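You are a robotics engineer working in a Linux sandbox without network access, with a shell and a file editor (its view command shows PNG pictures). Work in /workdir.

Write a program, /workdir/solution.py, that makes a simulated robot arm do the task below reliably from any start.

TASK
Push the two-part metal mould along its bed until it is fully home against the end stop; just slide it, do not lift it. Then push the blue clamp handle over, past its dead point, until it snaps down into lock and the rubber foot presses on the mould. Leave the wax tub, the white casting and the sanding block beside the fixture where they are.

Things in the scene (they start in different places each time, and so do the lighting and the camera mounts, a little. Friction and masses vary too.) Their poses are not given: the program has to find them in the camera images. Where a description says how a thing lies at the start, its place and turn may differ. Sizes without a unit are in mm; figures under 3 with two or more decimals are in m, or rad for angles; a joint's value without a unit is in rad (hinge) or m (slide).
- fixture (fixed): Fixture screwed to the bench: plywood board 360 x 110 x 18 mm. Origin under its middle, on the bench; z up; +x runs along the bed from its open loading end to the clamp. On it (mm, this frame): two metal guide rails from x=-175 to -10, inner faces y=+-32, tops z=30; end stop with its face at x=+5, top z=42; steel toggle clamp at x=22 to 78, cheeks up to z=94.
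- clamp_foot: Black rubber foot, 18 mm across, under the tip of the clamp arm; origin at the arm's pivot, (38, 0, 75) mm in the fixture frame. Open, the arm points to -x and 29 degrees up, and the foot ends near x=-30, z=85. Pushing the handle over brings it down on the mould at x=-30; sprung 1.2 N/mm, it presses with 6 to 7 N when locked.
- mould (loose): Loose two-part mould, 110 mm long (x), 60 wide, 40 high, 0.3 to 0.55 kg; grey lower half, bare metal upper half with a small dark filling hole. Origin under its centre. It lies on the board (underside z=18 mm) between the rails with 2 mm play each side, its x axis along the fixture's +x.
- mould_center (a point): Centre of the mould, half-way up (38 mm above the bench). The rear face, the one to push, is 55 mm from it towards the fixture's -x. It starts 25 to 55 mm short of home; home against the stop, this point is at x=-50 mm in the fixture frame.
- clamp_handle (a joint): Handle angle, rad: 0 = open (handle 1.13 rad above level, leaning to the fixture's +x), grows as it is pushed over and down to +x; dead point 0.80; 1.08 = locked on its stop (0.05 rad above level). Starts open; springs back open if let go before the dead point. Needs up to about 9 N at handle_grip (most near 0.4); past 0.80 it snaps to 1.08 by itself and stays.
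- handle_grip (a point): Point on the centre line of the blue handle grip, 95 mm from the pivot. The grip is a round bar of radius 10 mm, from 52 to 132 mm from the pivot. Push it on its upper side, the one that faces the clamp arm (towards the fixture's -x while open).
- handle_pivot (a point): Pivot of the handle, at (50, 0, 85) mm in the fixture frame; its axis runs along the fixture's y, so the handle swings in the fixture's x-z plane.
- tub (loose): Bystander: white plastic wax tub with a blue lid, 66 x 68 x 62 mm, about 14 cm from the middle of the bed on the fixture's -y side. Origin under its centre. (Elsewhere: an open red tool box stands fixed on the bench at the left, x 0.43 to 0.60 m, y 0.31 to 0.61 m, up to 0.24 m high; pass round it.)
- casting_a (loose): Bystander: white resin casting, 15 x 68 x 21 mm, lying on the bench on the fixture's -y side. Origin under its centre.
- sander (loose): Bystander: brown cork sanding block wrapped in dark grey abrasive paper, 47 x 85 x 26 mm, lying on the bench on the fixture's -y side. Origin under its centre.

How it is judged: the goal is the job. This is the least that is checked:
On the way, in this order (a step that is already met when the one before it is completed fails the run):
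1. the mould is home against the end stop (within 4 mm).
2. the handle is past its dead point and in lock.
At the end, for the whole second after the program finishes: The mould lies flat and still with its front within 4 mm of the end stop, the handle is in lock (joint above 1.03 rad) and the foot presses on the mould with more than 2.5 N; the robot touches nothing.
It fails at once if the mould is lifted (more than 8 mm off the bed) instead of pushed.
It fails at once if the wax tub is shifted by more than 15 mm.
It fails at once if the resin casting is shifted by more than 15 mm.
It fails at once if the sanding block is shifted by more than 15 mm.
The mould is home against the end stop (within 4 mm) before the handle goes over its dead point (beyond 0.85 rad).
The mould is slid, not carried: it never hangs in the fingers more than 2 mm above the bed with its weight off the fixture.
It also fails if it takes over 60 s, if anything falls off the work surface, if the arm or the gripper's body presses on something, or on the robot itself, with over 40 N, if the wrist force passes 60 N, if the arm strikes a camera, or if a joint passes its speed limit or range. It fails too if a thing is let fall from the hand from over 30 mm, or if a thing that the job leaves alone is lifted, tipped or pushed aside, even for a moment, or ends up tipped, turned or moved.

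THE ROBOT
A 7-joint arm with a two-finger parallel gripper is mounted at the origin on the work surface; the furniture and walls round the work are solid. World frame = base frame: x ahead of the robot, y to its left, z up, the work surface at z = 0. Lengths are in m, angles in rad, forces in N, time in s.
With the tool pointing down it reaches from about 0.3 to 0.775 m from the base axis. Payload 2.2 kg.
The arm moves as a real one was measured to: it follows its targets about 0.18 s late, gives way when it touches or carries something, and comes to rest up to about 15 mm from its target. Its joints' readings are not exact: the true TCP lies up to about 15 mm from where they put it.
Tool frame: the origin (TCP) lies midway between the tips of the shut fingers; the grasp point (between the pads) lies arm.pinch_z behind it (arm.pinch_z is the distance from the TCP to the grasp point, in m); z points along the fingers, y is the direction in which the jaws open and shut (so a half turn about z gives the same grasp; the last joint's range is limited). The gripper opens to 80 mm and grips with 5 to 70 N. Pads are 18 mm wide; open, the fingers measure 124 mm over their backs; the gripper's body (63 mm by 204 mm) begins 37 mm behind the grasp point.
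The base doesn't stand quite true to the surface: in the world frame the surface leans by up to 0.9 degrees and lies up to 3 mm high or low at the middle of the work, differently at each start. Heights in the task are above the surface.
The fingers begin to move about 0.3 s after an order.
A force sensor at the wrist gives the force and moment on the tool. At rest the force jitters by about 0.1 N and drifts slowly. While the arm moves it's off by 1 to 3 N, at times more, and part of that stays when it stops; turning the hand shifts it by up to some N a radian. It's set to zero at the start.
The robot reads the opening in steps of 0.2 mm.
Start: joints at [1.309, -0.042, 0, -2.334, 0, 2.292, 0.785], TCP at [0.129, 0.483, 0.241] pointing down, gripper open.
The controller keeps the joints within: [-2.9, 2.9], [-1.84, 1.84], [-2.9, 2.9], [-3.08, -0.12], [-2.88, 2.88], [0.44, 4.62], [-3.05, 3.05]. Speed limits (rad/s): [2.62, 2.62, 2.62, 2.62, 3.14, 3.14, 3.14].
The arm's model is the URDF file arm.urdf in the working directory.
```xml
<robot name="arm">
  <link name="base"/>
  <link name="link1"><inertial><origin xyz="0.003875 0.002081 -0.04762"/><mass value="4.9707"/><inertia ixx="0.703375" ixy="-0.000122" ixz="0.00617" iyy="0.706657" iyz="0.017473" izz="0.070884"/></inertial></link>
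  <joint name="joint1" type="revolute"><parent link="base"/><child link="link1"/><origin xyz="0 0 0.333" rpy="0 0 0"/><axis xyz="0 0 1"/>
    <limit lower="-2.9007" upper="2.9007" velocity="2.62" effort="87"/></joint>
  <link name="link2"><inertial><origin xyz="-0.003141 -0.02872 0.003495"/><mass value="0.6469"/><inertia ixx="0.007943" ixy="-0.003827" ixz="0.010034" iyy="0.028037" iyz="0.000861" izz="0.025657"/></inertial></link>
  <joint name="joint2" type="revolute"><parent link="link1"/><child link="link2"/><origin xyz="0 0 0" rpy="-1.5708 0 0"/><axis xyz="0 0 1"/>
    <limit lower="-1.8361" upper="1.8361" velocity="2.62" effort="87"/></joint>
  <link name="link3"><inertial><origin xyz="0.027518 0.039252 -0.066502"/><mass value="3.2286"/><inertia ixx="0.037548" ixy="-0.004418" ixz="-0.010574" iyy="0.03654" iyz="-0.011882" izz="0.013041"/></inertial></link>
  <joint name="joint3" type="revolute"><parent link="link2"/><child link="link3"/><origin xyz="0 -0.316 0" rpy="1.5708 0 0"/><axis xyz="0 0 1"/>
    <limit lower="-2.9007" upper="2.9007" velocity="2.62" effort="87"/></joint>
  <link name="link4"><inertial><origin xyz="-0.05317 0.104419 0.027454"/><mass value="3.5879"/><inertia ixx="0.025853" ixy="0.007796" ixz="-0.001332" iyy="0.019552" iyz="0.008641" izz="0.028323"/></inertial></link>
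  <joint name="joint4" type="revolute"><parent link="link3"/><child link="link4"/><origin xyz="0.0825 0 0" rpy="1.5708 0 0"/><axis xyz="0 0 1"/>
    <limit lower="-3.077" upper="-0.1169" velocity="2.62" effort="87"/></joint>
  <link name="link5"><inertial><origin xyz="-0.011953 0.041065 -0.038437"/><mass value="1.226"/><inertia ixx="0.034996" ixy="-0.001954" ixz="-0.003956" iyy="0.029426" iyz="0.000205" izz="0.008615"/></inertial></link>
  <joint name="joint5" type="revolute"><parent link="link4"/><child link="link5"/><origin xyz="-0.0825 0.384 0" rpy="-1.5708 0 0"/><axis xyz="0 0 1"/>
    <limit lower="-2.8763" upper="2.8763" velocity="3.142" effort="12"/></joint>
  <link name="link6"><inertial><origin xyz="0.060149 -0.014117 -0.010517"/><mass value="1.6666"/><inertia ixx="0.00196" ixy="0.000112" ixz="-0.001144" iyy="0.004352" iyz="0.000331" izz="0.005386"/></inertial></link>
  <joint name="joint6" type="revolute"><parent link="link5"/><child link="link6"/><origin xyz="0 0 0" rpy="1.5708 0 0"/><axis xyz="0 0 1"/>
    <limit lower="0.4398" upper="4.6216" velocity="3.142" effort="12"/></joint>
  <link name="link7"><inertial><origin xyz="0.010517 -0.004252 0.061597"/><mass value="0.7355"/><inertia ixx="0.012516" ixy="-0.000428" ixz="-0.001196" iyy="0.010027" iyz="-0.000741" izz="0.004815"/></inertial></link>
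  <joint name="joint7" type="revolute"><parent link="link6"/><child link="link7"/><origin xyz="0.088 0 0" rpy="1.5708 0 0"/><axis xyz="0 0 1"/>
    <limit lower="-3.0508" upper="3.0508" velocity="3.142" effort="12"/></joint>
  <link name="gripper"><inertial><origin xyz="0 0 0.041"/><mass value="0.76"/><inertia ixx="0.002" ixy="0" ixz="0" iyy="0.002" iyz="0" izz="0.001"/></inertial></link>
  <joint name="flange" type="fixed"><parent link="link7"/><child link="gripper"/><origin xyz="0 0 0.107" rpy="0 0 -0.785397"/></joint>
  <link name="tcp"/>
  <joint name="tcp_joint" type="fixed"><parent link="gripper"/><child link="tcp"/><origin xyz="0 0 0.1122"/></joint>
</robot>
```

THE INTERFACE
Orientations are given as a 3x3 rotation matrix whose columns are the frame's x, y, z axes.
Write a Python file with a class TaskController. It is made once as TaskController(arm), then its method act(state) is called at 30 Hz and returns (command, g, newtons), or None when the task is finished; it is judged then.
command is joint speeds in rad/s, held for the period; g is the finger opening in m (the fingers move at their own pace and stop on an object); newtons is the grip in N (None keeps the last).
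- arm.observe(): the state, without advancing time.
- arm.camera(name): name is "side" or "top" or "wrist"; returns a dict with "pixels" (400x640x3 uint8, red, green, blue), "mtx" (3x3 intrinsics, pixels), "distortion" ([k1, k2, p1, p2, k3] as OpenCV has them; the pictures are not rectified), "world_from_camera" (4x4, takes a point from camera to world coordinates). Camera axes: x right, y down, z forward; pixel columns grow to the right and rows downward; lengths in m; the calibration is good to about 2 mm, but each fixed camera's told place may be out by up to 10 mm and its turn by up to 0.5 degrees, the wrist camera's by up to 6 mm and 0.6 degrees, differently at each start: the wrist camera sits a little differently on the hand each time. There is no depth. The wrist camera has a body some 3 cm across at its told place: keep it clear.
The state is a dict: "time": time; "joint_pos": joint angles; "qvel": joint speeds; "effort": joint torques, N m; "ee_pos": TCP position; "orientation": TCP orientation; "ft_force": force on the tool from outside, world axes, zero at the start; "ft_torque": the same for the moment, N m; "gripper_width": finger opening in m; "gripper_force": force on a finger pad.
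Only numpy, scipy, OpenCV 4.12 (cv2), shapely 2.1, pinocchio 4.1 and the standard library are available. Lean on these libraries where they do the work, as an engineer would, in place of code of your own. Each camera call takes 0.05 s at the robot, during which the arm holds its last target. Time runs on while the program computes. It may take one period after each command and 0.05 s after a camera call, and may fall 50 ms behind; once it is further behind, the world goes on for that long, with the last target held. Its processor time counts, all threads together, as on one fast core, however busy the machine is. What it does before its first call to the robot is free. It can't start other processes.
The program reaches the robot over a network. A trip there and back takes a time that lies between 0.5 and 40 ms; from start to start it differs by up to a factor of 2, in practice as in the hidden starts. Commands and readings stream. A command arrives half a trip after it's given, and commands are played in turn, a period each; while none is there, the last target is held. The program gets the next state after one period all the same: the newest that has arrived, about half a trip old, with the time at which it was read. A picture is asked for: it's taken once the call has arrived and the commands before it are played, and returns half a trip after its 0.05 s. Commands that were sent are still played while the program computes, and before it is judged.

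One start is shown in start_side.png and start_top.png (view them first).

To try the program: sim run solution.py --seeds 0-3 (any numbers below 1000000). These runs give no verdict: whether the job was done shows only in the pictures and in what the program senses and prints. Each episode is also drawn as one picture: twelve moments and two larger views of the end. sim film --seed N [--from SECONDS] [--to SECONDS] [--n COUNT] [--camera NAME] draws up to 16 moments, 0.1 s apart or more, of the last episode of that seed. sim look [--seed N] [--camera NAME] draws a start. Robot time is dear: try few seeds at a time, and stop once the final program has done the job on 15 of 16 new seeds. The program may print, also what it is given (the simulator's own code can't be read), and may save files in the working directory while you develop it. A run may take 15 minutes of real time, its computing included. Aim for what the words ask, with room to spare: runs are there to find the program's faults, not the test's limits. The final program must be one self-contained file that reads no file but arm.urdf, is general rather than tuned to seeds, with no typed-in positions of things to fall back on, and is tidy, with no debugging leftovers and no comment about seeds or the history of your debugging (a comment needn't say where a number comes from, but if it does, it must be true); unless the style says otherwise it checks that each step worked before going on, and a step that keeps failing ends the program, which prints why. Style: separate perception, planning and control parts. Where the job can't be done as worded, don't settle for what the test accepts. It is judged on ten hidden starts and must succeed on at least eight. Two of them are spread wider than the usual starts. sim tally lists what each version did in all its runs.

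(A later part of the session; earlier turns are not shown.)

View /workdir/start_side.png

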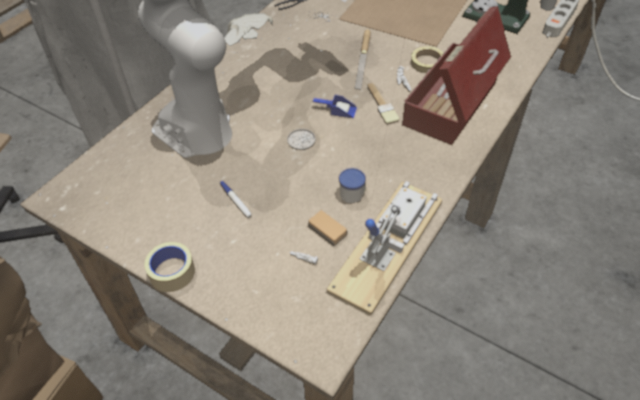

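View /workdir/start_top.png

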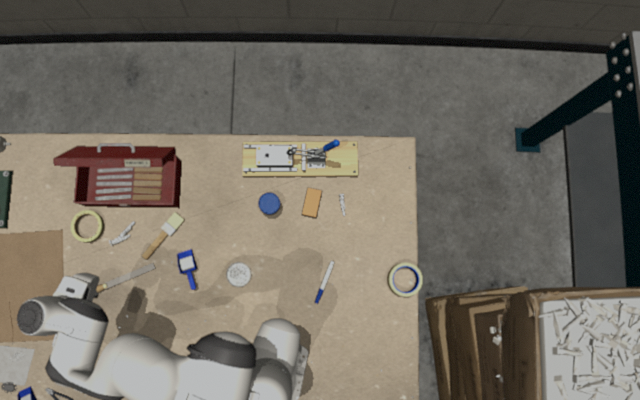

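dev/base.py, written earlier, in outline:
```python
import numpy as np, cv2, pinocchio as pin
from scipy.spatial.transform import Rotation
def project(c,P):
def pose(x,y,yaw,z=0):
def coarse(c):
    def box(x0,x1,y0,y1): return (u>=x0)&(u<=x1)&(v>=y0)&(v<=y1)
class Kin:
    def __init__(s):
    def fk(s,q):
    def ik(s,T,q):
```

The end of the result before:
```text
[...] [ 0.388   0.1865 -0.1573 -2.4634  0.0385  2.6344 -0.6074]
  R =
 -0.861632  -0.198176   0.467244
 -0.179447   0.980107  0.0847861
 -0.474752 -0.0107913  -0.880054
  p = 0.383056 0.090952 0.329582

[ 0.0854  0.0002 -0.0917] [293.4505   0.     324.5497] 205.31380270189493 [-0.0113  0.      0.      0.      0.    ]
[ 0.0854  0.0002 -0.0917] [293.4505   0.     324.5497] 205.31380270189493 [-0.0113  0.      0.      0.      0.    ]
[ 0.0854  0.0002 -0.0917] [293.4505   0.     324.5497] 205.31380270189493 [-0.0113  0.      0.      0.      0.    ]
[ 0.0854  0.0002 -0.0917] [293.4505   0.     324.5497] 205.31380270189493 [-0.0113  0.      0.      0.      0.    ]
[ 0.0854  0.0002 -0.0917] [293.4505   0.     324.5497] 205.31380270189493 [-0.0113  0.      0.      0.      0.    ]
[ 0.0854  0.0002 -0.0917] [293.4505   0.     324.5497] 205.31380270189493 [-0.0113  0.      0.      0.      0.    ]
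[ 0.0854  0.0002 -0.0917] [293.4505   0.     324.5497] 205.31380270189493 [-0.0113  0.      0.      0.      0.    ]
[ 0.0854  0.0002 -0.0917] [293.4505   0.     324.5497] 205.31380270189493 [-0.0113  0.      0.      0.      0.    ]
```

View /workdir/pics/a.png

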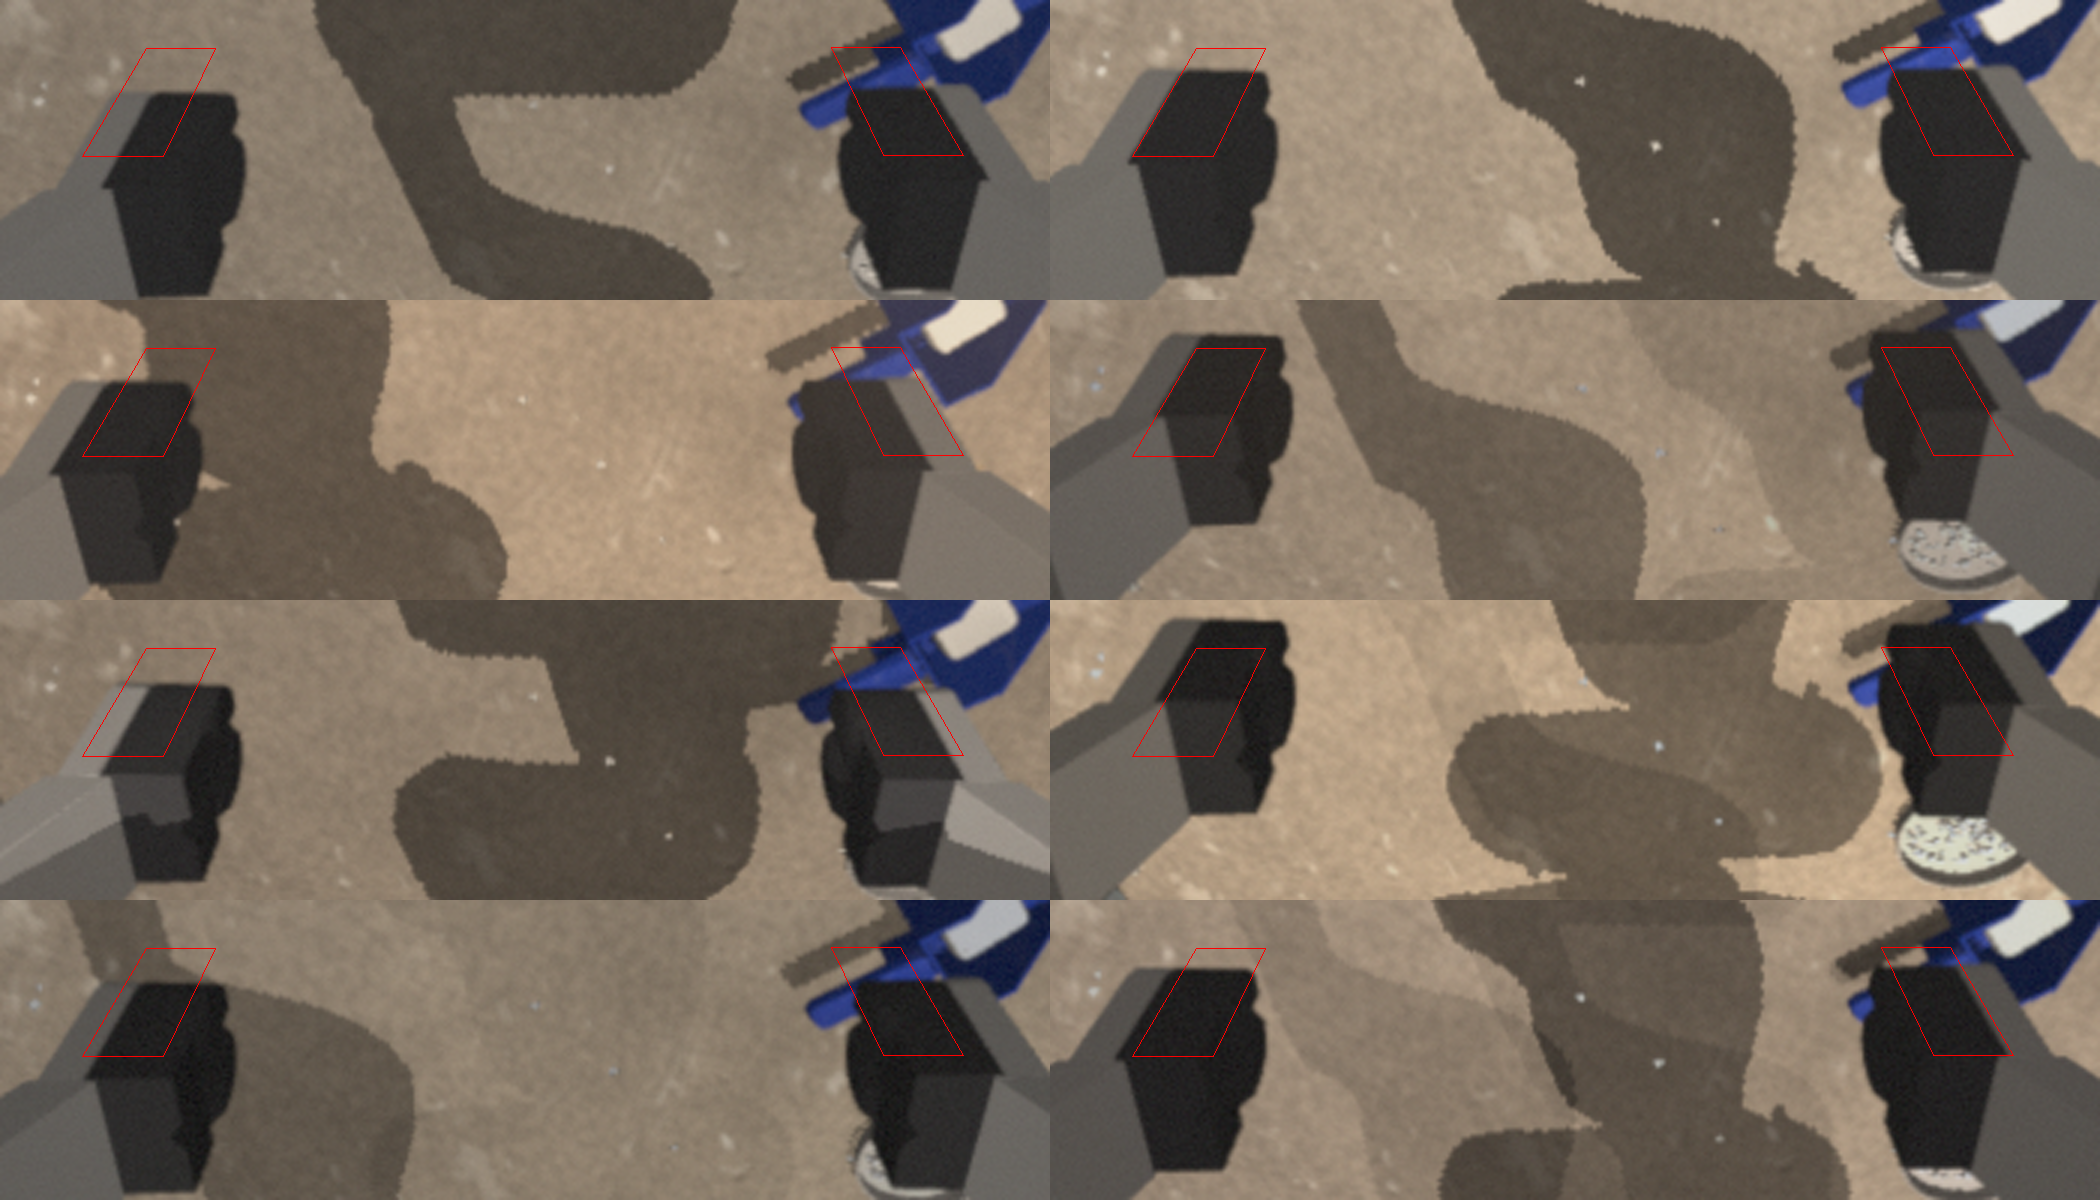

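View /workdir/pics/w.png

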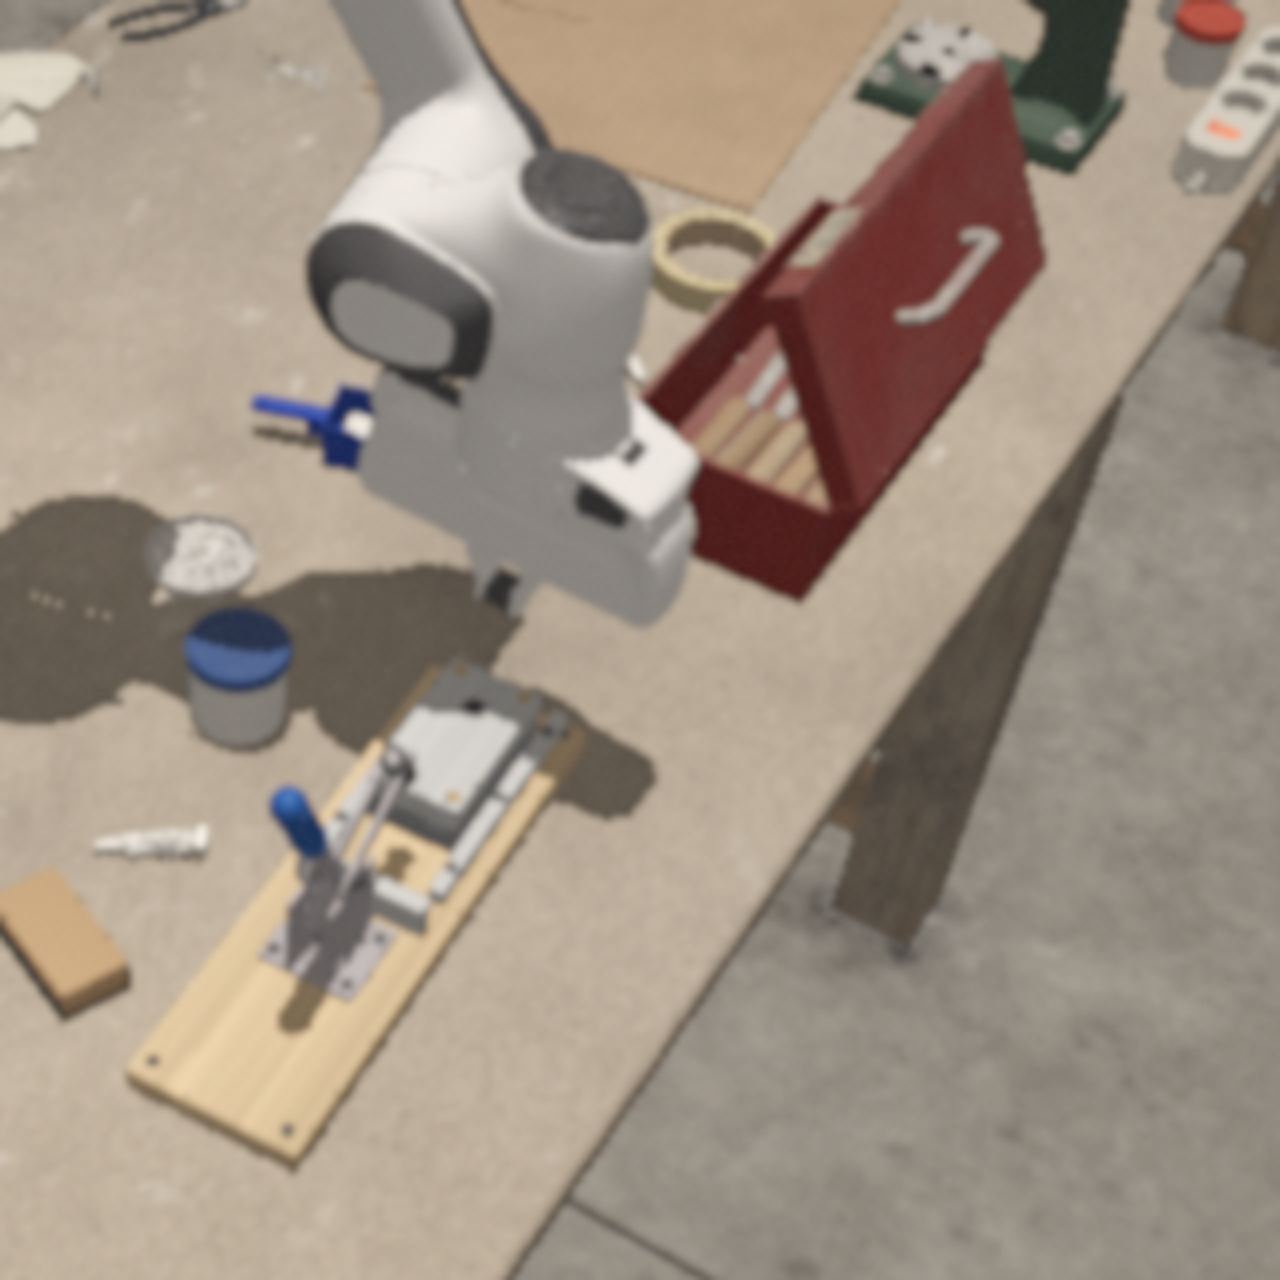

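```bash
cd /workdir; cat > dev/t2.py <<'E'
import sys;sys.path.insert(0,'dev')
from base import *
import pickle,glob
from scipy.optimize import least_squares
np.set_printoptions(precision=2,suppress=True,linewidth=150)
k=Kin();fs=sorted(glob.glob('data/p0*'))
# hand-picked pad corners (A tip, B shoulder, C far shoulder; left then right) in the 3x montage
pts={0:[(152,93),(103,186),(138,296),(933,87),(989,179),(960,290)],
1:[(1186,70),(1129,162),(1168,276),(1972,68),(2031,158),(1996,272)],
2:[(106,381),(52,473),(90,583),(882,379),(934,468),(899,580)],
3:[(1202,335),(1152,417),(1191,525),(1951,330),(1999,410),(1966,518)],
4:[(151,685),(101,774),(136,881),(918,690),(964,781),(930,887)],
5:[(1207,619),(1155,702),(1190,815),(1974,624),(2023,707),(1986,821)],
6:[(141,982),(86,1078),(124,1192),(947,980),(1005,1074),(970,1190)],
7:[(1174,968),(1116,1059),(1155,1171),(1962,964),(2020,1055),(1986,1168)]}
D=[pickle.load(open(f,'rb')) for f in fs]
def res(p):
    r=[]
    for i,d in enumerate(D):
        c=dict(d['wrist']);T=k.fk(d['st']['joint_pos']);c['world_from_camera']=np.linalg.inv(T)@c['world_from_camera']
        P=p[:9].reshape(3,3)/1000;P=np.vstack([P*[1,-1,1],P]);o=p[9+6*i:15+6*i]
        M=c['world_from_camera'];M[:3,3]+=o[:3]/1000;M[:3,:3]=Rotation.from_rotvec(np.radians(o[3:])).as_matrix()@M[:3,:3]
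        uv=(np.array(pts[i])-[1050*(i%2),300*(i//2)])/3-.5+[150,280]
        r+=[((project(c,P)-uv)/.5).ravel(),o[:3]/3,o[3:]/.3]
    r.append([(p[0]-8.8)/.3,(p[3]-8.8)/.3,(p[6]+8.8)/.3,p[2]/.5,(p[5]-p[8])/.5,(p[5]+17.6)/1])
    return np.concatenate(r)
s=least_squares(res,np.r_[9,49,0,9,49,-18,-9,49,-18,np.zeros(48)])
print(s.x[:9].reshape(3,3),s.x[9:].reshape(8,6),s.x[9:].reshape(8,6).mean(0),s.cost,[d['st']['gripper_width'] for d in D])
o=[]
for f in sorted(glob.glob('data/p1*')):
    p,l,F=pickle.load(open(f,'rb'));im=p['survey'][0]['pixels'].astype('f4')
    o.append(np.clip(((im[...,0]+im[...,1])/2-im[...,2])/(im.mean(-1)+5)*400,0,255)[:,160:480])
cv2.imwrite('pics/a.png',cv2.resize(np.hstack(o),None,fx=2.5,fy=2.5))
E
python dev/t2.py
```

View /workdir/pics/a.png

```text
[[  8.57  50.18  -0.63]
 [  8.91  50.01 -15.78]
 [ -8.77  49.12 -15.93]] [[ 3.21 -2.22  2.18 -0.1   0.27  0.4 ]
 [ 0.06 -0.72  2.22 -0.08  0.19  0.16]
 [ 2.97  3.15  1.26 -0.25  0.07  0.  ]
 [ 0.57 -0.24 -4.21 -0.18 -0.25  0.33]
 [ 5.41 -0.8   0.34  0.41 -0.1  -0.18]
 [-2.52 -1.57 -2.59  0.37 -0.16 -0.2 ]
 [-0.03 -2.14  4.57  0.06  0.17  0.22]
 [-0.4   0.69  2.39 -0.08  0.09  0.19]] [ 1.16 -0.48  0.77  0.02  0.04  0.11] 48.13366853279098 [0.080541, 0.080541, 0.080541, 0.080541, 0.080541, 0.080541, 0.080541, 0.080541]
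[ WARN:0@0.620] global loadsave.cpp:1063 imwrite_ Unsupported depth image for selected encoder is fallbacked to CV_8U.
```

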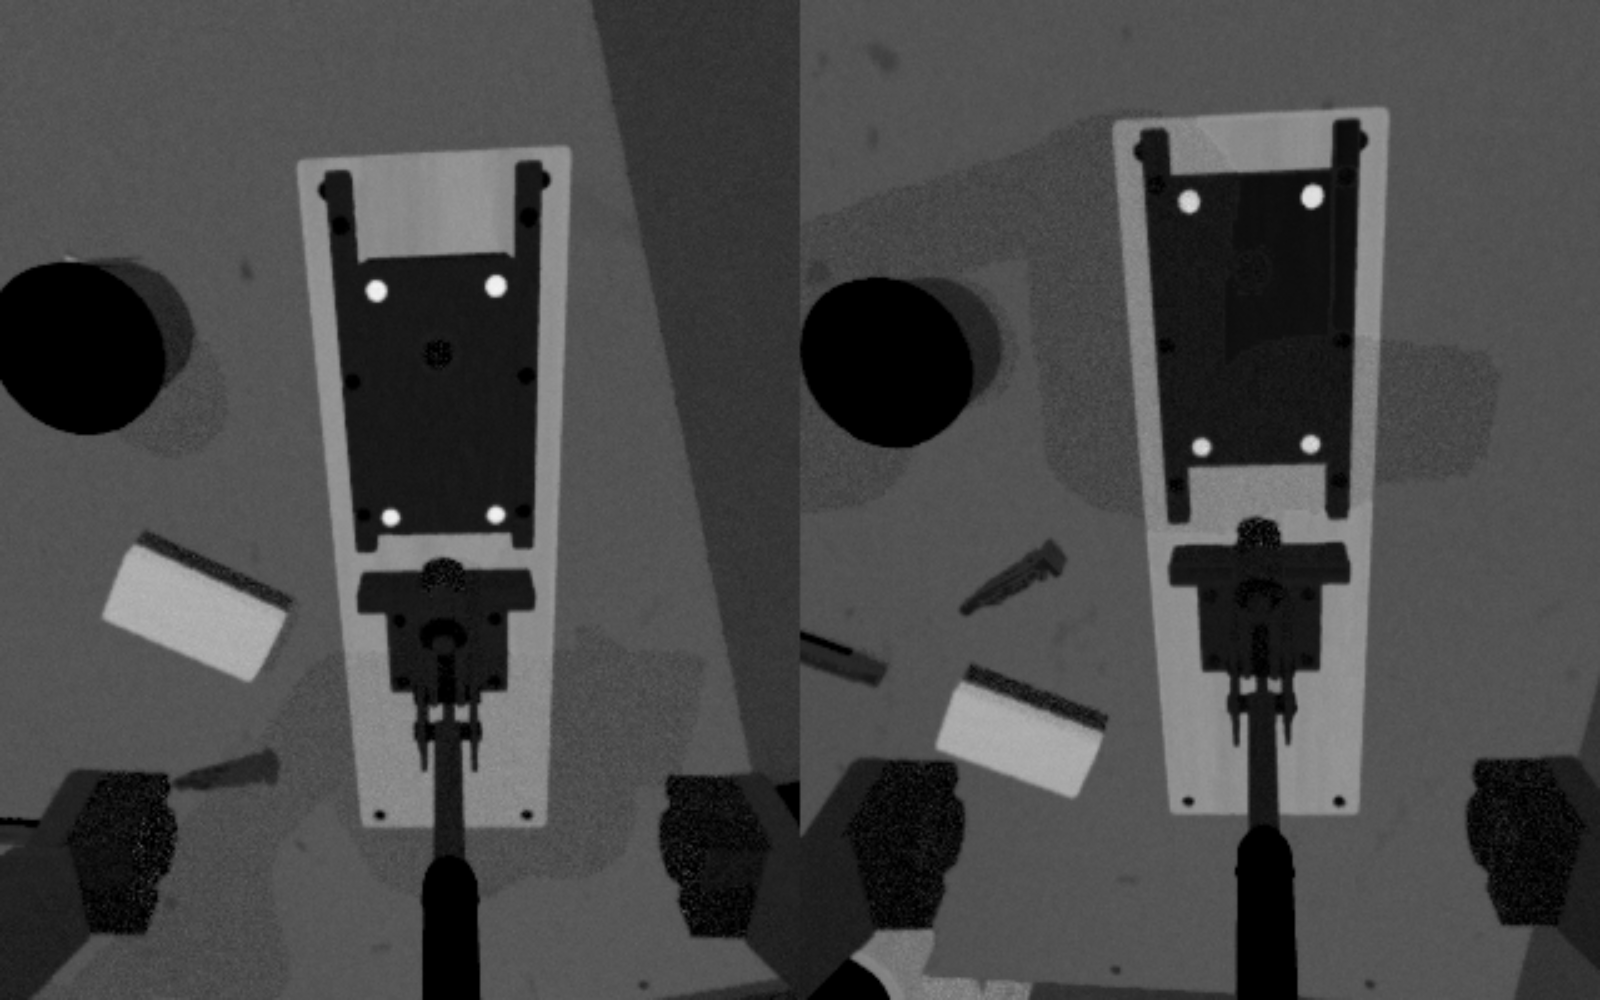

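```bash
cd /workdir; cat > solution.py <<'E'
"""Slide the mould home along its bed, then push the toggle clamp into lock.

Perception finds the fixture in a fixed camera and measures it, the mould and the
handle with the wrist camera.  Planning turns these into tool poses.  Control
follows the poses under a force guard.  TaskController runs and checks the steps.
Units are m, rad, N and s.  Poses are 4x4 matrices.
"""
from collections import deque, namedtuple

import cv2
import numpy as np
import pinocchio as pin
from scipy.ndimage import map_coordinates
from scipy.optimize import least_squares

cv2.setNumThreads(1)

# Fixture frame: x along the bed towards the clamp, z up from the bench.
BOARD_HALF_X, BOARD_HALF_Y, BOARD_TOP = 0.180, 0.055, 0.018
RAIL_OUTER_Y, RAIL_TOP = 0.042, 0.030
MOULD_HALF_X, MOULD_TOP, MOULD_HOME_X = 0.055, 0.058, -0.050
MOULD_PIN_X, MOULD_PIN_Y = 0.045, 0.021
PIVOT = np.array([0.050, 0.0, 0.085])
GRIP_FROM, GRIP_TO, GRIP_RADIUS = 0.052, 0.132, 0.010
HANDLE_OPEN_SLOPE, HANDLE_LOCKED = 1.13, 1.08
TOOLBOX = np.array([[0.43, 0.31, 0.0], [0.60, 0.61, 0.24]])  # world frame

JAWS_OPEN, JAWS_SHUT = 0.080, 0.0
PAD_HALF_WIDTH = 0.009


class StepFailed(Exception):
    """A step did not work; the message says why."""


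def make_pose(position, rotvec=(0.0, 0.0, 0.0)):
    return pin.SE3(pin.exp3(np.array(rotvec, float)), np.array(position, float)).homogeneous


def transform(pose, points):
    return np.asarray(points) @ pose[:3, :3].T + pose[:3, 3]


def grid(*axes):
    """All combinations of the axes' values, one to a row."""
    return np.stack(np.meshgrid(*axes, indexing="ij"), -1).reshape(-1, len(axes))


def handle_point(angle, along, above=0.0, sideways=0.0):
    """Fixture-frame point fixed to the handle, measured from its pivot."""
    slope = HANDLE_OPEN_SLOPE - angle
    x = along * np.cos(slope) - above * np.sin(slope)
    z = along * np.sin(slope) + above * np.cos(slope)
    return PIVOT + np.stack(np.broadcast_arrays(x, sideways, z), -1)


# ---------------------------------------------------------------- perception

Scene = namedtuple("Scene", "fixture mould_x")


class View:
    """One calibrated picture, with colour measures that shadows hardly change."""

    def __init__(self, shot, shift=(0.0, 0.0, 0.0)):
        self.matrix, self.distortion = shot["mtx"], shot["distortion"]
        self.pose = make_pose(shift) @ shot["world_from_camera"]
        red, green, blue = cv2.split(shot["pixels"].astype(np.float32))
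        grey = (red + green + blue) / 3 + 5
        self.log_grey = np.log(grey)
        self.yellow = ((red + green) / 2 - blue) / grey
        self.blue = np.clip(((blue - red) / grey - 0.2) / 0.4, 0, 1)

    def project(self, points):
        local = transform(np.linalg.inv(self.pose), points)
        rays = local[..., :2] / np.maximum(local[..., 2:], 1e-3)
        r2 = np.minimum((rays ** 2).sum(-1, keepdims=True), 2.0)
        k1, k2, _, _, k3 = self.distortion
        rays = rays * (1 + r2 * (k1 + r2 * (k2 + r2 * k3)))
        return rays * np.diag(self.matrix)[:2] + self.matrix[:2, 2]

    @staticmethod
    def sample(image, pixels):
        return map_coordinates(image, [pixels[..., 1], pixels[..., 0]], order=1, mode="nearest")

    def at(self, image, points):
        return self.sample(image, self.project(points))


def fixture_template(cell, half):
    """Plan of the fixture (wood +1, bench 0, metal -1) and the mask it is valid in."""
    x, y = np.meshgrid(*[np.arange(-half, half + 1) * cell * 1000] * 2)

    def box(x0, x1, y0, y1):
        return (x >= x0) & (x <= x1) & (y >= y0) & (y <= y1)

    plan = box(-180, 180, -55, 55).astype(np.float32)
    for metal in [(-175, -10, 32, 42), (-175, -10, -42, -32), (-145, -40, -32, 32),
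                  (5, 17, -42, 42), (22, 78, -30, 30)]:
        plan[box(*metal)] = -1
    return plan, box(-196, 196, -72, 72).astype(np.float32)


def match_fixture(view, centre, reach, yaws, cell, need_handle):
    """Best level pose of the fixture within `reach` (x, y) of `centre`, or None."""
    half = int(0.21 / cell)
    xs, ys = (c + cell * np.arange(-half - int(r / cell), half + int(r / cell) + 1)
              for c, r in zip(centre, reach))

    def plan_view(image, height):
        return view.at(image, np.stack(np.broadcast_arrays(*np.meshgrid(xs, ys), height), -1))

    yellow = np.clip(plan_view(view.yellow, RAIL_TOP), 0, 0.5)
    grip = handle_point(0.0, (GRIP_FROM + GRIP_TO) / 2)
    near_blue = cv2.dilate(plan_view(view.blue, grip[2]), np.ones((7, 7), np.uint8)) > 0.5
    plan, mask = fixture_template(cell, half)
    best_score, best = 0.5, None
    for yaw in yaws:
        turn = cv2.getRotationMatrix2D((half, half), -np.degrees(yaw), 1)
        score = cv2.matchTemplate(
            yellow, cv2.warpAffine(plan, turn, plan.shape), cv2.TM_CCOEFF_NORMED,
            mask=cv2.warpAffine(mask, turn, mask.shape, flags=cv2.INTER_NEAREST))
        score[~(np.abs(score) <= 1)] = 0
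        if need_handle:
            col, row = (half + round(grip[0] * d / cell) for d in (np.cos(yaw), np.sin(yaw)))
            score *= near_blue[row:row + score.shape[0], col:col + score.shape[1]]
        _, peak, _, (col, row) = cv2.minMaxLoc(score)
        if peak > best_score:
            best_score, best = peak, make_pose((xs[col + half], ys[row + half], 0), (0, 0, yaw))
    return best


def fixture_edges(camera):
    """Outline points seen from `camera` (fixture frame) and their directions into the wood."""
    points, inward = [], []
    for side in (-1, 1):
        # A side face of the board that the camera can see carries the outline down to the bench.
        height = 0.0 if side * camera[1] > BOARD_HALF_Y else BOARD_TOP
        for x in np.linspace(-0.170, 0.170, 30):
            points.append((x, side * BOARD_HALF_Y, height))
            inward.append((0, -side, 0))
        height = 0.0 if side * camera[0] > BOARD_HALF_X else BOARD_TOP
        for y in np.linspace(0.020, 0.049, 8):
            points += [(side * BOARD_HALF_X, y, height), (side * BOARD_HALF_X, -y, height)]
            inward += [(-side, 0, 0)] * 2
        height = BOARD_TOP if side * camera[1] > RAIL_OUTER_Y else RAIL_TOP
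        for x in np.linspace(-0.155, -0.020, 20):
            points.append((x, side * RAIL_OUTER_Y, height))
            inward.append((0, side, 0))
    return np.array(points), np.array(inward, float)


def refine_fixture(view, guess):
    """Fit all six freedoms of the fixture to its colour edges; None if they do not fit."""
    points, inward = fixture_edges(transform(np.linalg.inv(guess), view.pose[:3, 3]))
    tangent = np.cross(inward, (0, 0, 1))
    spread = np.array([0.03, 0.03, 0.02, 0.01, 0.015, 0.1])
    smooth = cv2.GaussianBlur(view.yellow, (0, 0), 0.7)

    def pixels(change, where):
        return view.project(transform(guess @ make_pose(change[:3], change[3:]), where))

    change = np.zeros(6)
    for reach in (8, 5, 3, 3):
        base = pixels(change, points)
        along = pixels(change, points + 0.001 * tangent) - base
        normal = along[:, ::-1] * (1, -1) / np.linalg.norm(along, axis=1, keepdims=True)
        into_wood = pixels(change, points + 0.001 * inward) - base
        normal *= np.sign((normal * into_wood).sum(1, keepdims=True))
        steps = np.arange(-reach, reach + 0.01, 0.125)
        probes = base[:, None] + steps[:, None] * normal[:, None]
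        rise = (view.sample(smooth, probes + normal[:, None])
                - view.sample(smooth, probes - normal[:, None]))
        found = base + steps[rise.argmax(1), None] * normal
        clear = rise.max(1) > 0.04

        def residuals(trial):
            miss = ((pixels(trial, points) - found) * normal).sum(1)
            return np.r_[miss[clear] / 0.5, trial / spread]

        fit = least_squares(residuals, change, loss="soft_l1", x_scale=spread)
        change = fit.x
    fitting = (np.abs(fit.fun[:-6]) < 2).sum() / len(points)
    return guess @ make_pose(change[:3], change[3:]) if fitting > 0.6 else None


def find_mould(view, fixture):
    """Place of the mould's centre along the bed, from its four brass pins, or None."""
    places = grid(np.arange(-0.135, -0.040, 0.00025), np.arange(-0.003, 0.0031, 0.001), [MOULD_TOP])
    pins = places[:, None] + grid([-MOULD_PIN_X, MOULD_PIN_X], [-MOULD_PIN_Y, MOULD_PIN_Y], [0])
    turns = np.linspace(0, 2 * np.pi, 8, endpoint=False)
    ring = np.c_[np.cos(turns), np.sin(turns), np.zeros(8)]
    inside, outside = (view.at(view.yellow, transform(fixture, pins[:, :, None] + radius * ring))
                       for radius in (0.003, 0.0055))
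    contrast = (inside - outside).mean(2)
    best = contrast.sum(1).argmax()
    return places[best, 0] if np.sort(contrast[best])[1] > 0.12 else None


def find_handle(view, fixture):
    """Angle of the blue grip and its offset across the fixture, or None."""
    trials = grid(np.arange(-0.15, 1.25, 0.02), np.arange(-0.015, 0.0151, 0.0005))
    length = np.linspace(GRIP_FROM + 0.012, GRIP_TO - 0.012, 6)
    inside = np.r_[grid(length, [-0.008, 0.008]), grid([GRIP_FROM + 0.003, GRIP_TO - 0.003], [0] * 4)]
    outside = np.r_[grid(length, [-0.012, 0.012]), grid([GRIP_FROM - 0.016, GRIP_TO + 0.016], [0] * 4)]

    def blueness(probes):
        points = handle_point(trials[:, :1], probes[:, 0], 0.0, trials[:, 1:] + probes[:, 1])
        return view.at(view.blue, transform(fixture, points)).mean(1)

    score = blueness(inside) - blueness(outside)
    return trials[score > score.max() - 0.02].mean(0) if score.max() > 0.6 else None


def find_mount_error(view, tool, opening):
    """Wrist camera's true place less its told one (tool frame), from the black finger pads."""
    corners = np.array([(8.6, 2.0, -0.6), (8.6, 9.9, -0.6), (8.9, 9.7, -15.8),
                        (-8.8, 8.9, -15.9), (-8.8, 2.0, -15.9)]) / 1000 + (0, opening / 2, 0)
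    share = np.linspace(0.15, 0.85, 5)[:, None, None]
    points, normals = [], []
    for side in (-1, 1):
        outline = corners * (1, side, 1)
        along = np.diff(view.project(transform(tool, outline)), axis=0)
        outward = side * along[:, ::-1] * (1, -1) / np.linalg.norm(along, axis=1, keepdims=True)
        points.append((outline[:-1] + share * np.diff(outline, axis=0)).reshape(-1, 3))
        normals.append(np.tile(outward, (len(share), 1)))
    points, normals = np.vstack(points), np.vstack(normals)
    smooth = cv2.GaussianBlur(view.log_grey, (0, 0), 1.0)
    error = np.zeros(3)
    for reach, count in ((0.008, 17), (0.001, 7)):
        trials = error + grid(*[np.linspace(-reach, reach, count)] * 3)
        seen = view.project(transform(tool, points - trials[:, None]))
        rise = view.sample(smooth, seen + 1.5 * normals) - view.sample(smooth, seen - 1.5 * normals)
        score = np.minimum(rise, 0.8).mean(1)
        error = trials[score.argmax()]
    return error if score.max() > 0.25 else None


class Perception:
    """Takes the pictures and keeps the wrist camera's calibration."""

    def __init__(self, arm):
        self.arm = arm
        self.mount_error = None

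    def locate_roughly(self):
        for name in ("top", "side"):
            fixture = match_fixture(View(self.arm.camera(name)), (0.52, 0.0), (0.26, 0.45),
                                    np.radians(np.arange(0, 360, 4)), 0.004, need_handle=True)
            if fixture is not None:
                return fixture
        raise StepFailed("neither fixed camera shows the fixture")

    def wrist_view(self, tool, opening):
        """A wrist picture.  Until one has served for calibration, the jaws must be open."""
        shot = self.arm.camera("wrist")
        if self.mount_error is None and opening > 0.9 * JAWS_OPEN:
            self.mount_error = find_mount_error(View(shot), tool, opening)
        return View(shot) if self.mount_error is None else View(shot, tool[:3, :3] @ self.mount_error)

    @staticmethod
    def measure(view, guess):
        """The fixture and the mould in a wrist picture of the whole board, or None."""
        yaws = np.arctan2(guess[1, 0], guess[0, 0]) + np.radians(np.arange(-8, 8.1, 1))
        rough = match_fixture(view, guess[:2, 3], (0.05, 0.05), yaws, 0.002, need_handle=False)
        fixture = None if rough is None else refine_fixture(view, rough)
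        mould_x = None if fixture is None else find_mould(view, fixture)
        return None if mould_x is None else Scene(fixture, mould_x)


# ------------------------------------------------------------------ planning

class Kinematics:
    JOINT_WEIGHTS = np.diag([1, 1, 0.1, 1, 1, 1, 1])  # keeps the elbow up
    LIMIT_MARGIN = 0.08

    def __init__(self):
        self.model = pin.buildModelFromUrdf("arm.urdf")
        self.data = self.model.createData()
        self.tcp = self.model.getFrameId("tcp")

    def forward(self, joints, link="tcp"):
        pin.framesForwardKinematics(self.model, self.data, joints)
        return self.data.oMf[self.model.getFrameId(link)].homogeneous

    def inverse(self, pose, joints):
        """Joints that give `pose`, reached from `joints` by damped least squares."""
        for _ in range(60):
            now = self.forward(joints)
            miss = np.r_[pose[:3, 3] - now[:3, 3], pin.log3(pose[:3, :3] @ now[:3, :3].T)]
            if np.abs(miss).max() < 1e-5:
                return joints
            jac = pin.computeFrameJacobian(self.model, self.data, joints, self.tcp,
                                           pin.LOCAL_WORLD_ALIGNED)
            weighted = self.JOINT_WEIGHTS @ jac.T
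            step = weighted @ np.linalg.solve(jac @ weighted + 1e-5 * np.eye(6), miss)
            joints = np.clip(joints + step / max(1.0, np.abs(step).max() / 0.3),
                             self.model.lowerPositionLimit + self.LIMIT_MARGIN,
                             self.model.upperPositionLimit - self.LIMIT_MARGIN)
        raise StepFailed(f"the arm cannot reach {pose[:3, 3].round(3)}")


class Planner:
    """Tool poses for the job.  The jaws lie across the bed, the camera on its loading side."""

    TRAVEL_Z = 0.34          # above the tool box
    SURVEY_X, SURVEY_Z = -0.060, 0.26
    PUSH_Z = 0.040
    STANDOFF = 0.014         # fingers to the mould or the grip before a push
    OVERTRAVEL = 0.015
    TOOLBOX_MARGIN = 0.020
    HANDLE_TILT, HANDLE_REACH, HANDLE_END = 0.55, 0.100, 1.00
    # Spheres (centre, radius) round the camera, the hand and the wrist.
    HULL = {"tcp": [((0.085, 0, -0.092), 0.018), ((0, 0, -0.16), 0.055)]
            + [((0, y, -0.078), 0.036) for y in (-0.075, 0, 0.075)],
            "link5": [((0, 0.07, 0), 0.058)]}

    def __init__(self, kinematics):
        self.kinematics = kinematics

    @staticmethod
    def tool_pose(fixture, position, tilt=0.0):
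        """Fingers down at a fixture-frame position; `tilt` points them towards the clamp end."""
        return fixture @ make_pose(position, (0, np.pi - tilt, 0))

    def survey(self, fixture, shift=0.0):
        return self.tool_pose(fixture, (self.SURVEY_X + shift, 0, self.SURVEY_Z))

    def route_from_start(self, start, fixture):
        goal = self.survey(fixture)
        route = [start.copy(), goal.copy(), goal]
        route[0][2, 3] = route[1][2, 3] = self.TRAVEL_Z
        return route

    def toolbox_clearance(self, joints):
        gaps = []
        for link, spheres in self.HULL.items():
            frame = self.kinematics.forward(joints, link)
            for centre, radius in spheres:
                centre = transform(frame, centre)
                gaps.append(np.linalg.norm(centre - np.clip(centre, *TOOLBOX)) - radius)
        return min(gaps)

    def behind_mould(self, fixture, rear_x, joints):
        """Fingers against a rear face at `rear_x`, leaning only as the tool box demands."""
        for tilt in np.arange(0.10, -0.46, -0.05):
            lean_room = max(0.0, -np.tan(tilt)) * (MOULD_TOP - self.PUSH_Z)
            x = rear_x - PAD_HALF_WIDTH / np.cos(tilt) - lean_room
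            pose = self.tool_pose(fixture, (x, 0, self.PUSH_Z), tilt)
            clearance = self.toolbox_clearance(self.kinematics.inverse(pose, joints))
            if clearance > self.TOOLBOX_MARGIN:
                break
        if clearance < 0:
            raise StepFailed("there is no room for the hand between the mould and the tool box")
        return pose

    def mould_push(self, scene, joints):
        """Poses over the entry, at the entry, nearly home, beyond home, and backed off."""
        fixture, rear = scene.fixture, scene.mould_x - MOULD_HALF_X
        home = MOULD_HOME_X - MOULD_HALF_X
        entry = self.behind_mould(fixture, rear - self.STANDOFF, joints)
        near = self.behind_mould(fixture, home - 0.008, joints)
        beyond = make_pose(fixture[:3, 0] * (0.008 + self.OVERTRAVEL)) @ near
        backed = make_pose(fixture[:3, 0] * -0.005) @ near
        return self.raised(entry, 0.17), entry, near, beyond, backed

    @staticmethod
    def raised(pose, height):
        return make_pose((0, 0, height)) @ pose

    def handle_view(self, fixture):
        return self.tool_pose(fixture, (0.040, 0, 0.245), self.HANDLE_TILT)

    def on_handle(self, fixture, angle, sideways, gap=0.0):
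        """Fingertips `gap` off the upper side of the grip when the handle is at `angle`."""
        corner = PAD_HALF_WIDTH * abs(np.sin(HANDLE_OPEN_SLOPE - angle - self.HANDLE_TILT))
        tip = handle_point(angle, self.HANDLE_REACH, GRIP_RADIUS + corner + gap, sideways)
        return self.tool_pose(fixture, tip, self.HANDLE_TILT)

    def handle_push(self, fixture, sideways):
        """The pose before the grip and the arc that takes it past the dead point."""
        arc = [self.on_handle(fixture, angle, sideways) for angle in np.linspace(0, self.HANDLE_END, 21)]
        return self.on_handle(fixture, 0.0, sideways, self.STANDOFF), arc


# ------------------------------------------------------------------- control

class Servo:
    """Follows tool paths.  Its motions are generators that yield one command a period."""

    PERIOD = 1 / 30
    LAG_PERIODS = 7
    TRIM_GAIN = 2.0
    TRIM_LIMIT = np.array([0.03, 0.03, 0.03, 0.03, 0.05, 0.05, 0.05])
    MAX_JOINT_SPEED = 1.6
    TURN_RADIUS = 0.25       # path length counted for one radian of turn
    RAMP_TIME = 0.5
    BUMP_FORCE = 15.0
    GRIP_FORCE = 40.0

    def __init__(self, kinematics, state):
        self.kinematics, self.state = kinematics, state
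        self.reference = np.array(state["joint_pos"])
        self.target = self.reference.copy()
        self.trim = np.zeros(7)
        self.history = deque([self.reference] * self.LAG_PERIODS, self.LAG_PERIODS)
        self.forces = deque([np.zeros(3)], 3)
        self.jaws = JAWS_OPEN

    def update(self, state):
        self.state = state
        self.forces.append(np.array(state["ft_force"]))

    @property
    def force(self):
        return np.mean(self.forces, axis=0)

    @property
    def pose(self):
        return self.kinematics.forward(np.array(self.state["joint_pos"]))

    @property
    def reference_pose(self):
        return self.kinematics.forward(self.reference)

    def command(self, trimming=True):
        """One period towards the reference; the trim integrates away sag and joint friction."""
        if trimming:
            error = self.history[0] - self.state["joint_pos"]
            self.trim = np.clip(self.trim + self.TRIM_GAIN * self.PERIOD * error,
                                -self.TRIM_LIMIT, self.TRIM_LIMIT)
        self.history.append(self.reference)
        speed = (self.reference + self.trim - self.target) / self.PERIOD
        speed /= max(1.0, np.abs(speed).max() / self.MAX_JOINT_SPEED)
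        self.target = self.target + speed * self.PERIOD
        return speed, self.jaws, self.GRIP_FORCE

    def settle(self, seconds=0.6):
        """Close in on the reference, then come to rest with the jaws where they were sent."""
        for _ in range(round(seconds / self.PERIOD)):
            yield self.command()
        for period in range(60):
            yield self.command(trimming=False)
            if (period >= 8 and np.abs(self.state["qvel"]).max() < 0.015
                    and abs(self.state["gripper_width"] - self.jaws) < 0.003):
                return

    def path(self, poses, speed):
        """Poses, a period apart, along straight pieces through `poses`, with smooth ramps."""
        poses = [self.reference_pose, *poses]
        pieces = [(b[:3, 3] - a[:3, 3], pin.log3(b[:3, :3] @ a[:3, :3].T)) for a, b in zip(poses, poses[1:])]
        ends = np.cumsum([0] + [max(np.linalg.norm(shift), self.TURN_RADIUS * np.linalg.norm(turn), 1e-6)
                                for shift, turn in pieces])
        cruise = np.ones(int(np.ceil(ends[-1] / speed / self.PERIOD)))
        speeds = np.convolve(cruise, np.hanning(round(self.RAMP_TIME / self.PERIOD) + 2)[1:-1])
        for place in np.interp(np.cumsum(speeds) / speeds.sum() * ends[-1], ends, range(len(ends))):
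            index = min(int(place), len(pieces) - 1)
            (shift, turn), start, share = pieces[index], poses[index], place - index
            pose = make_pose(start[:3, 3] + share * shift, share * turn)
            pose[:3, :3] = pose[:3, :3] @ start[:3, :3]
            yield pose

    def push(self, poses, speed, limit, zero):
        """Follow `poses`; return True at once if the force strays `limit` from `zero`."""
        for pose in self.path(poses, speed):
            if np.linalg.norm(self.force - zero) > limit:
                return True
            self.reference = self.kinematics.inverse(pose, self.reference)
            yield self.command()
        return False

    def release(self, pose, speed):
        """Move out of a contact."""
        yield from self.push([pose], speed, np.inf, self.force)

    def move(self, pose, speed):
        """Move through free space; on an unexpected contact go back and fail."""
        start = self.reference_pose
        if (yield from self.push([pose], speed, self.BUMP_FORCE, self.force)):
            place = self.pose[:3, 3]
            yield from self.release(start, speed)
            raise StepFailed(f"the hand met something at {place.round(3)}")


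# ---------------------------------------------------------------------- task

class TaskController:
    FAST, NEAR, PUSH, CREEP = 0.28, 0.10, 0.035, 0.008  # m/s
    HOME_TOLERANCE = 0.002
    LOCK_TOLERANCE = 0.12
    STOP_FORCES = (9.0, 14.0, 18.0)  # one for each attempt
    HANDLE_FORCE_LIMIT = 25.0
    HANDLE_ATTEMPTS = 2
    TIME_LIMIT = 58.0

    def __init__(self, arm):
        self.kinematics = Kinematics()
        self.perception = Perception(arm)
        self.planner = Planner(self.kinematics)
        self.servo = None
        self.steps = self.job()

    def act(self, state):
        if self.servo is None:
            self.servo = Servo(self.kinematics, state)
        self.servo.update(state)
        try:
            if state["time"] > self.TIME_LIMIT:
                raise StepFailed("out of time")
            return next(self.steps, None)
        except StepFailed as reason:
            print(f"Stopped: {reason}.")
            return None

    def job(self):
        fixture = self.perception.locate_roughly()
        for pose in self.planner.route_from_start(self.servo.pose, fixture):
            yield from self.servo.move(pose, self.FAST)
        scene, _ = yield from self.survey(fixture)
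        scene = yield from self.seat_mould(scene)
        scene = yield from self.lock_clamp(scene)
        if not self.is_home(scene):
            raise StepFailed(f"the clamp is locked, but the mould is {self.gap_mm(scene):.1f} mm from the stop")
        print(f"Done: the clamp is locked and the mould is home (gap {self.gap_mm(scene):.1f} mm).")

    @staticmethod
    def gap_mm(scene):
        return 1000 * (MOULD_HOME_X - scene.mould_x)

    def is_home(self, scene):
        return MOULD_HOME_X - scene.mould_x < self.HOME_TOLERANCE

    def look(self):
        yield from self.servo.settle()
        return self.perception.wrist_view(self.servo.pose, self.servo.state["gripper_width"])

    def survey(self, fixture):
        """Measure the scene from above; return it with the picture it came from."""
        self.servo.jaws = JAWS_OPEN
        for shift in (0.0, -0.03, 0.02):
            yield from self.servo.move(self.planner.survey(fixture, shift), self.FAST)
            view = yield from self.look()
            scene = self.perception.measure(view, fixture)
            if scene is not None:
                return scene, view
        raise StepFailed("the wrist camera cannot make out the fixture and the mould")

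    def seat_mould(self, scene):
        """Push until the stop is felt and the mould is seen to be home."""
        servo = self.servo
        for stop_force in self.STOP_FORCES:
            over, entry, near, beyond, backed = self.planner.mould_push(scene, servo.reference)
            servo.jaws = JAWS_SHUT
            yield from servo.move(over, self.FAST)
            yield from servo.move(self.planner.raised(entry, 0.04), self.FAST)
            yield from servo.settle(0.3)
            yield from servo.move(entry, self.NEAR / 2)
            yield from servo.settle(0.3)
            zero = servo.force
            stopped = yield from servo.push([near], self.PUSH, 2 * stop_force, zero)
            if stopped:
                backed = entry
            else:
                yield from servo.push([beyond], self.CREEP, stop_force, zero)
            yield from servo.release(backed, self.NEAR / 2)
            yield from servo.move(self.planner.raised(backed, 0.17), self.FAST)
            scene, _ = yield from self.survey(scene.fixture)
            if self.is_home(scene):
                return scene
        raise StepFailed(f"the mould stays {self.gap_mm(scene):.1f} mm short of the stop")

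    def lock_clamp(self, scene):
        """Push the handle along its arc until it is seen to lie in lock."""
        servo = self.servo
        for _ in range(self.HANDLE_ATTEMPTS):
            fixture = scene.fixture
            servo.jaws = JAWS_SHUT
            yield from servo.move(self.planner.handle_view(fixture), self.FAST)
            handle = find_handle((yield from self.look()), fixture)
            before, arc = self.planner.handle_push(fixture, 0.0 if handle is None else handle[1])
            yield from servo.move(before, self.NEAR)
            yield from servo.settle(0.3)
            if (yield from servo.push(arc, self.PUSH, self.HANDLE_FORCE_LIMIT, servo.force)):
                yield from self.let_handle_back(before, arc)
            else:
                yield from servo.settle(0.3)
                yield from servo.release(self.planner.raised(arc[-1], 0.04), self.NEAR)
            yield from servo.move(self.planner.handle_view(fixture), self.FAST)
            scene, view = yield from self.survey(fixture)
            handle = find_handle(view, scene.fixture)
            if handle is not None and abs(handle[0] - HANDLE_LOCKED) < self.LOCK_TOLERANCE:
                return scene
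            if not self.is_home(scene):
                scene = yield from self.seat_mould(scene)
        raise StepFailed("the handle does not go into lock")

    def let_handle_back(self, before, arc):
        """Retrace the arc, so that a handle short of its dead point opens gently."""
        here = self.servo.reference_pose[:3, 3]
        reached = int(np.argmin([np.linalg.norm(pose[:3, 3] - here) for pose in arc]))
        yield from self.servo.push([*arc[:reached][::-1], before], self.NEAR, np.inf, self.servo.force)
E
cat > dev/t3.py <<'E'
import sys;sys.path.insert(0,'.')
from solution import *
import pickle,glob,time
np.set_printoptions(precision=2,suppress=True,linewidth=150)
k=Kinematics()
class A:
    def camera(s,n): return d[n]
def show(F): return None if F is None else np.r_[F[:3,3]*1000,np.degrees(pin.rpy.matrixToRpy(F[:3,:3]))]
for f in sorted(glob.glob('data/p0*')):
    d=pickle.load(open(f,'rb'));t=time.time();F=Perception(A()).locate_roughly();t=time.time()-t
    S=match_fixture(View(d['side']), (0.52, 0.0), (0.26, 0.45),np.radians(np.arange(0, 360, 4)), 0.004, True)
    print(show(F),show(S),round(t,2),find_mount_error(View(d['wrist']),k.forward(d['st']['joint_pos']),.0805)*1000)
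for f in sorted(glob.glob('data/p1*')):
    p,l,F=pickle.load(open(f,'rb'));c,s=p['survey'];T=k.forward(s['joint_pos'])
    t=time.time();e=find_mount_error(View(c),T,.0805);v=View(c,T[:3,:3]@e);sc=Perception.measure(v,F)
    print(e*1000,show(F),show(sc.fixture),sc.mould_x,time.time()-t)
    c2,s=p['handle'];T=k.forward(s['joint_pos']);v2=View(c2,T[:3,:3]@e);print(find_handle(v2,sc.fixture)*[1,1000],find_handle(v,sc.fixture))
    # brass pins, plan view
    xs=np.arange(-.19,.19,.00025);ys=np.arange(-.065,.065,.00025)
    def pv(h): return v.at(v.yellow,transform(sc.fixture,np.stack(np.broadcast_arrays(*np.meshgrid(xs,ys),h),-1)))
    n,lab,st,ce=cv2.connectedComponentsWithStats((pv(.058)>.33).astype('u1'))
    for i in range(n):
        if 400<st[i,4]<1500: print('pin',ce[i]*.25-[190,65],st[i,2:4]*.25)
    for h,sl in((.03,slice(200,600)),(.018,slice(1200,1400))):
        g=np.diff(pv(h)[:,sl].mean(1));from scipy.signal import find_peaks
        print(h,(ys[find_peaks(abs(g),height=.008,distance=12)[0]]+.000125)*1000)
    g=np.diff(pv(.018)[[130,140,150,370,380,390]].mean(0));print('x',(xs[find_peaks(abs(g),height=.008,distance=12)[0]]+.000125)*1000)
    r=np.arange(.03,.16,.0005);b=v2.at(v2.blue,transform(sc.fixture,handle_point(0,r)));print('blue',r[b>.5][[0,-1]]*1000)
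E
python dev/t3.py
```

```text
[ 488. -128.    0.    0.    0. -112.] [ 484. -128.    0.    0.    0. -108.] 0.81 [ 4.   -2.67  2.  ]
[476. -72.   0.   0.   0. -88.] [492. -68.   0.   0.   0. -88.] 0.8 [ 0.33 -0.67  2.33]
[520. -76.   0.   0.   0. -72.] [536. -96.   0.   0.   0. -72.] 0.76 [3.33 3.67 1.  ]
[ 536. -160.    0.    0.    0. -108.] [ 548. -168.    0.    0.    0. -104.] 0.77 [ 0.67 -0.67 -5.  ]
[ 552.  -32.    0.    0.    0. -108.] [ 556.  -36.    0.    0.    0. -104.] 0.76 [ 5.67 -1.   -0.33]
[ 476.   40.    0.    0.    0. -100.] [480.  52.   0.   0.   0. -96.] 0.77 [-2.67 -1.67 -3.33]
[520. -56.   0.   0.   0. -96.] [532. -48.   0.   0.   0. -96.] 0.8 [ 0.67 -2.33  4.33]
[ 528.   60.    0.    0.    0. -100.] [ 520.   68.    0.    0.    0. -100.] 0.8 [1.   1.33 1.33]
[ 6.   -1.   -0.67] [ 552.  -32.    0.    0.    0. -108.] [ 559.48  -45.39    6.43    2.08   -0.21 -106.15] -0.08674999999999997 0.24919652938842773
[0.11 0.46] [ 0.28 -0.  ]
pin [-132.28  -21.85] [7.75 8.  ]
pin [-39.34 -21.85] [7.75 7.5 ]
pin [-132.23   22.66] [7.75 8.  ]
pin [-39.35  22.63] [8.  7.5]
0.03 [-52.62 -42.12  42.13  53.13]
0.018 [-54.87 -18.12 -13.62  -9.62   6.13  10.13  15.13  54.88]
x [-180.12 -140.87 -130.87 -124.37  -25.37  -17.37  -12.12    7.88   82.38  181.13]
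blue [ 52.5 155.5]
[ 0.67 -0.67  2.  ] [476. -72.   0.   0.   0. -88.] [492.09 -71.5    4.75   1.85  -1.03 -86.27] -0.10274999999999998 0.2624642848968506
[ 0.04 -0.72] [ 0.22 -0.  ]
pin [-38.99 -43.45] [14.    7.25]
pin [-148.4   -22.37] [7.5 7.5]
pin [-55.72 -22.37] [7.25 7.  ]
pin [61.62 -6.06] [7.  5.5]
pin [-148.3    21.88] [7.75 7.5 ]
pin [-55.69  22.02] [7.5  7.25]
0.03 [-52.87 -42.12  42.13  52.88]
0.018 [-54.62 -16.37 -12.12  -8.12   7.88  12.13  15.88  54.88]
x [-179.88 -159.12 -152.87 -145.12  -46.62  -39.37  -33.12    6.38   29.88   81.13  180.13]
blue [ 50.5 130.5]
```

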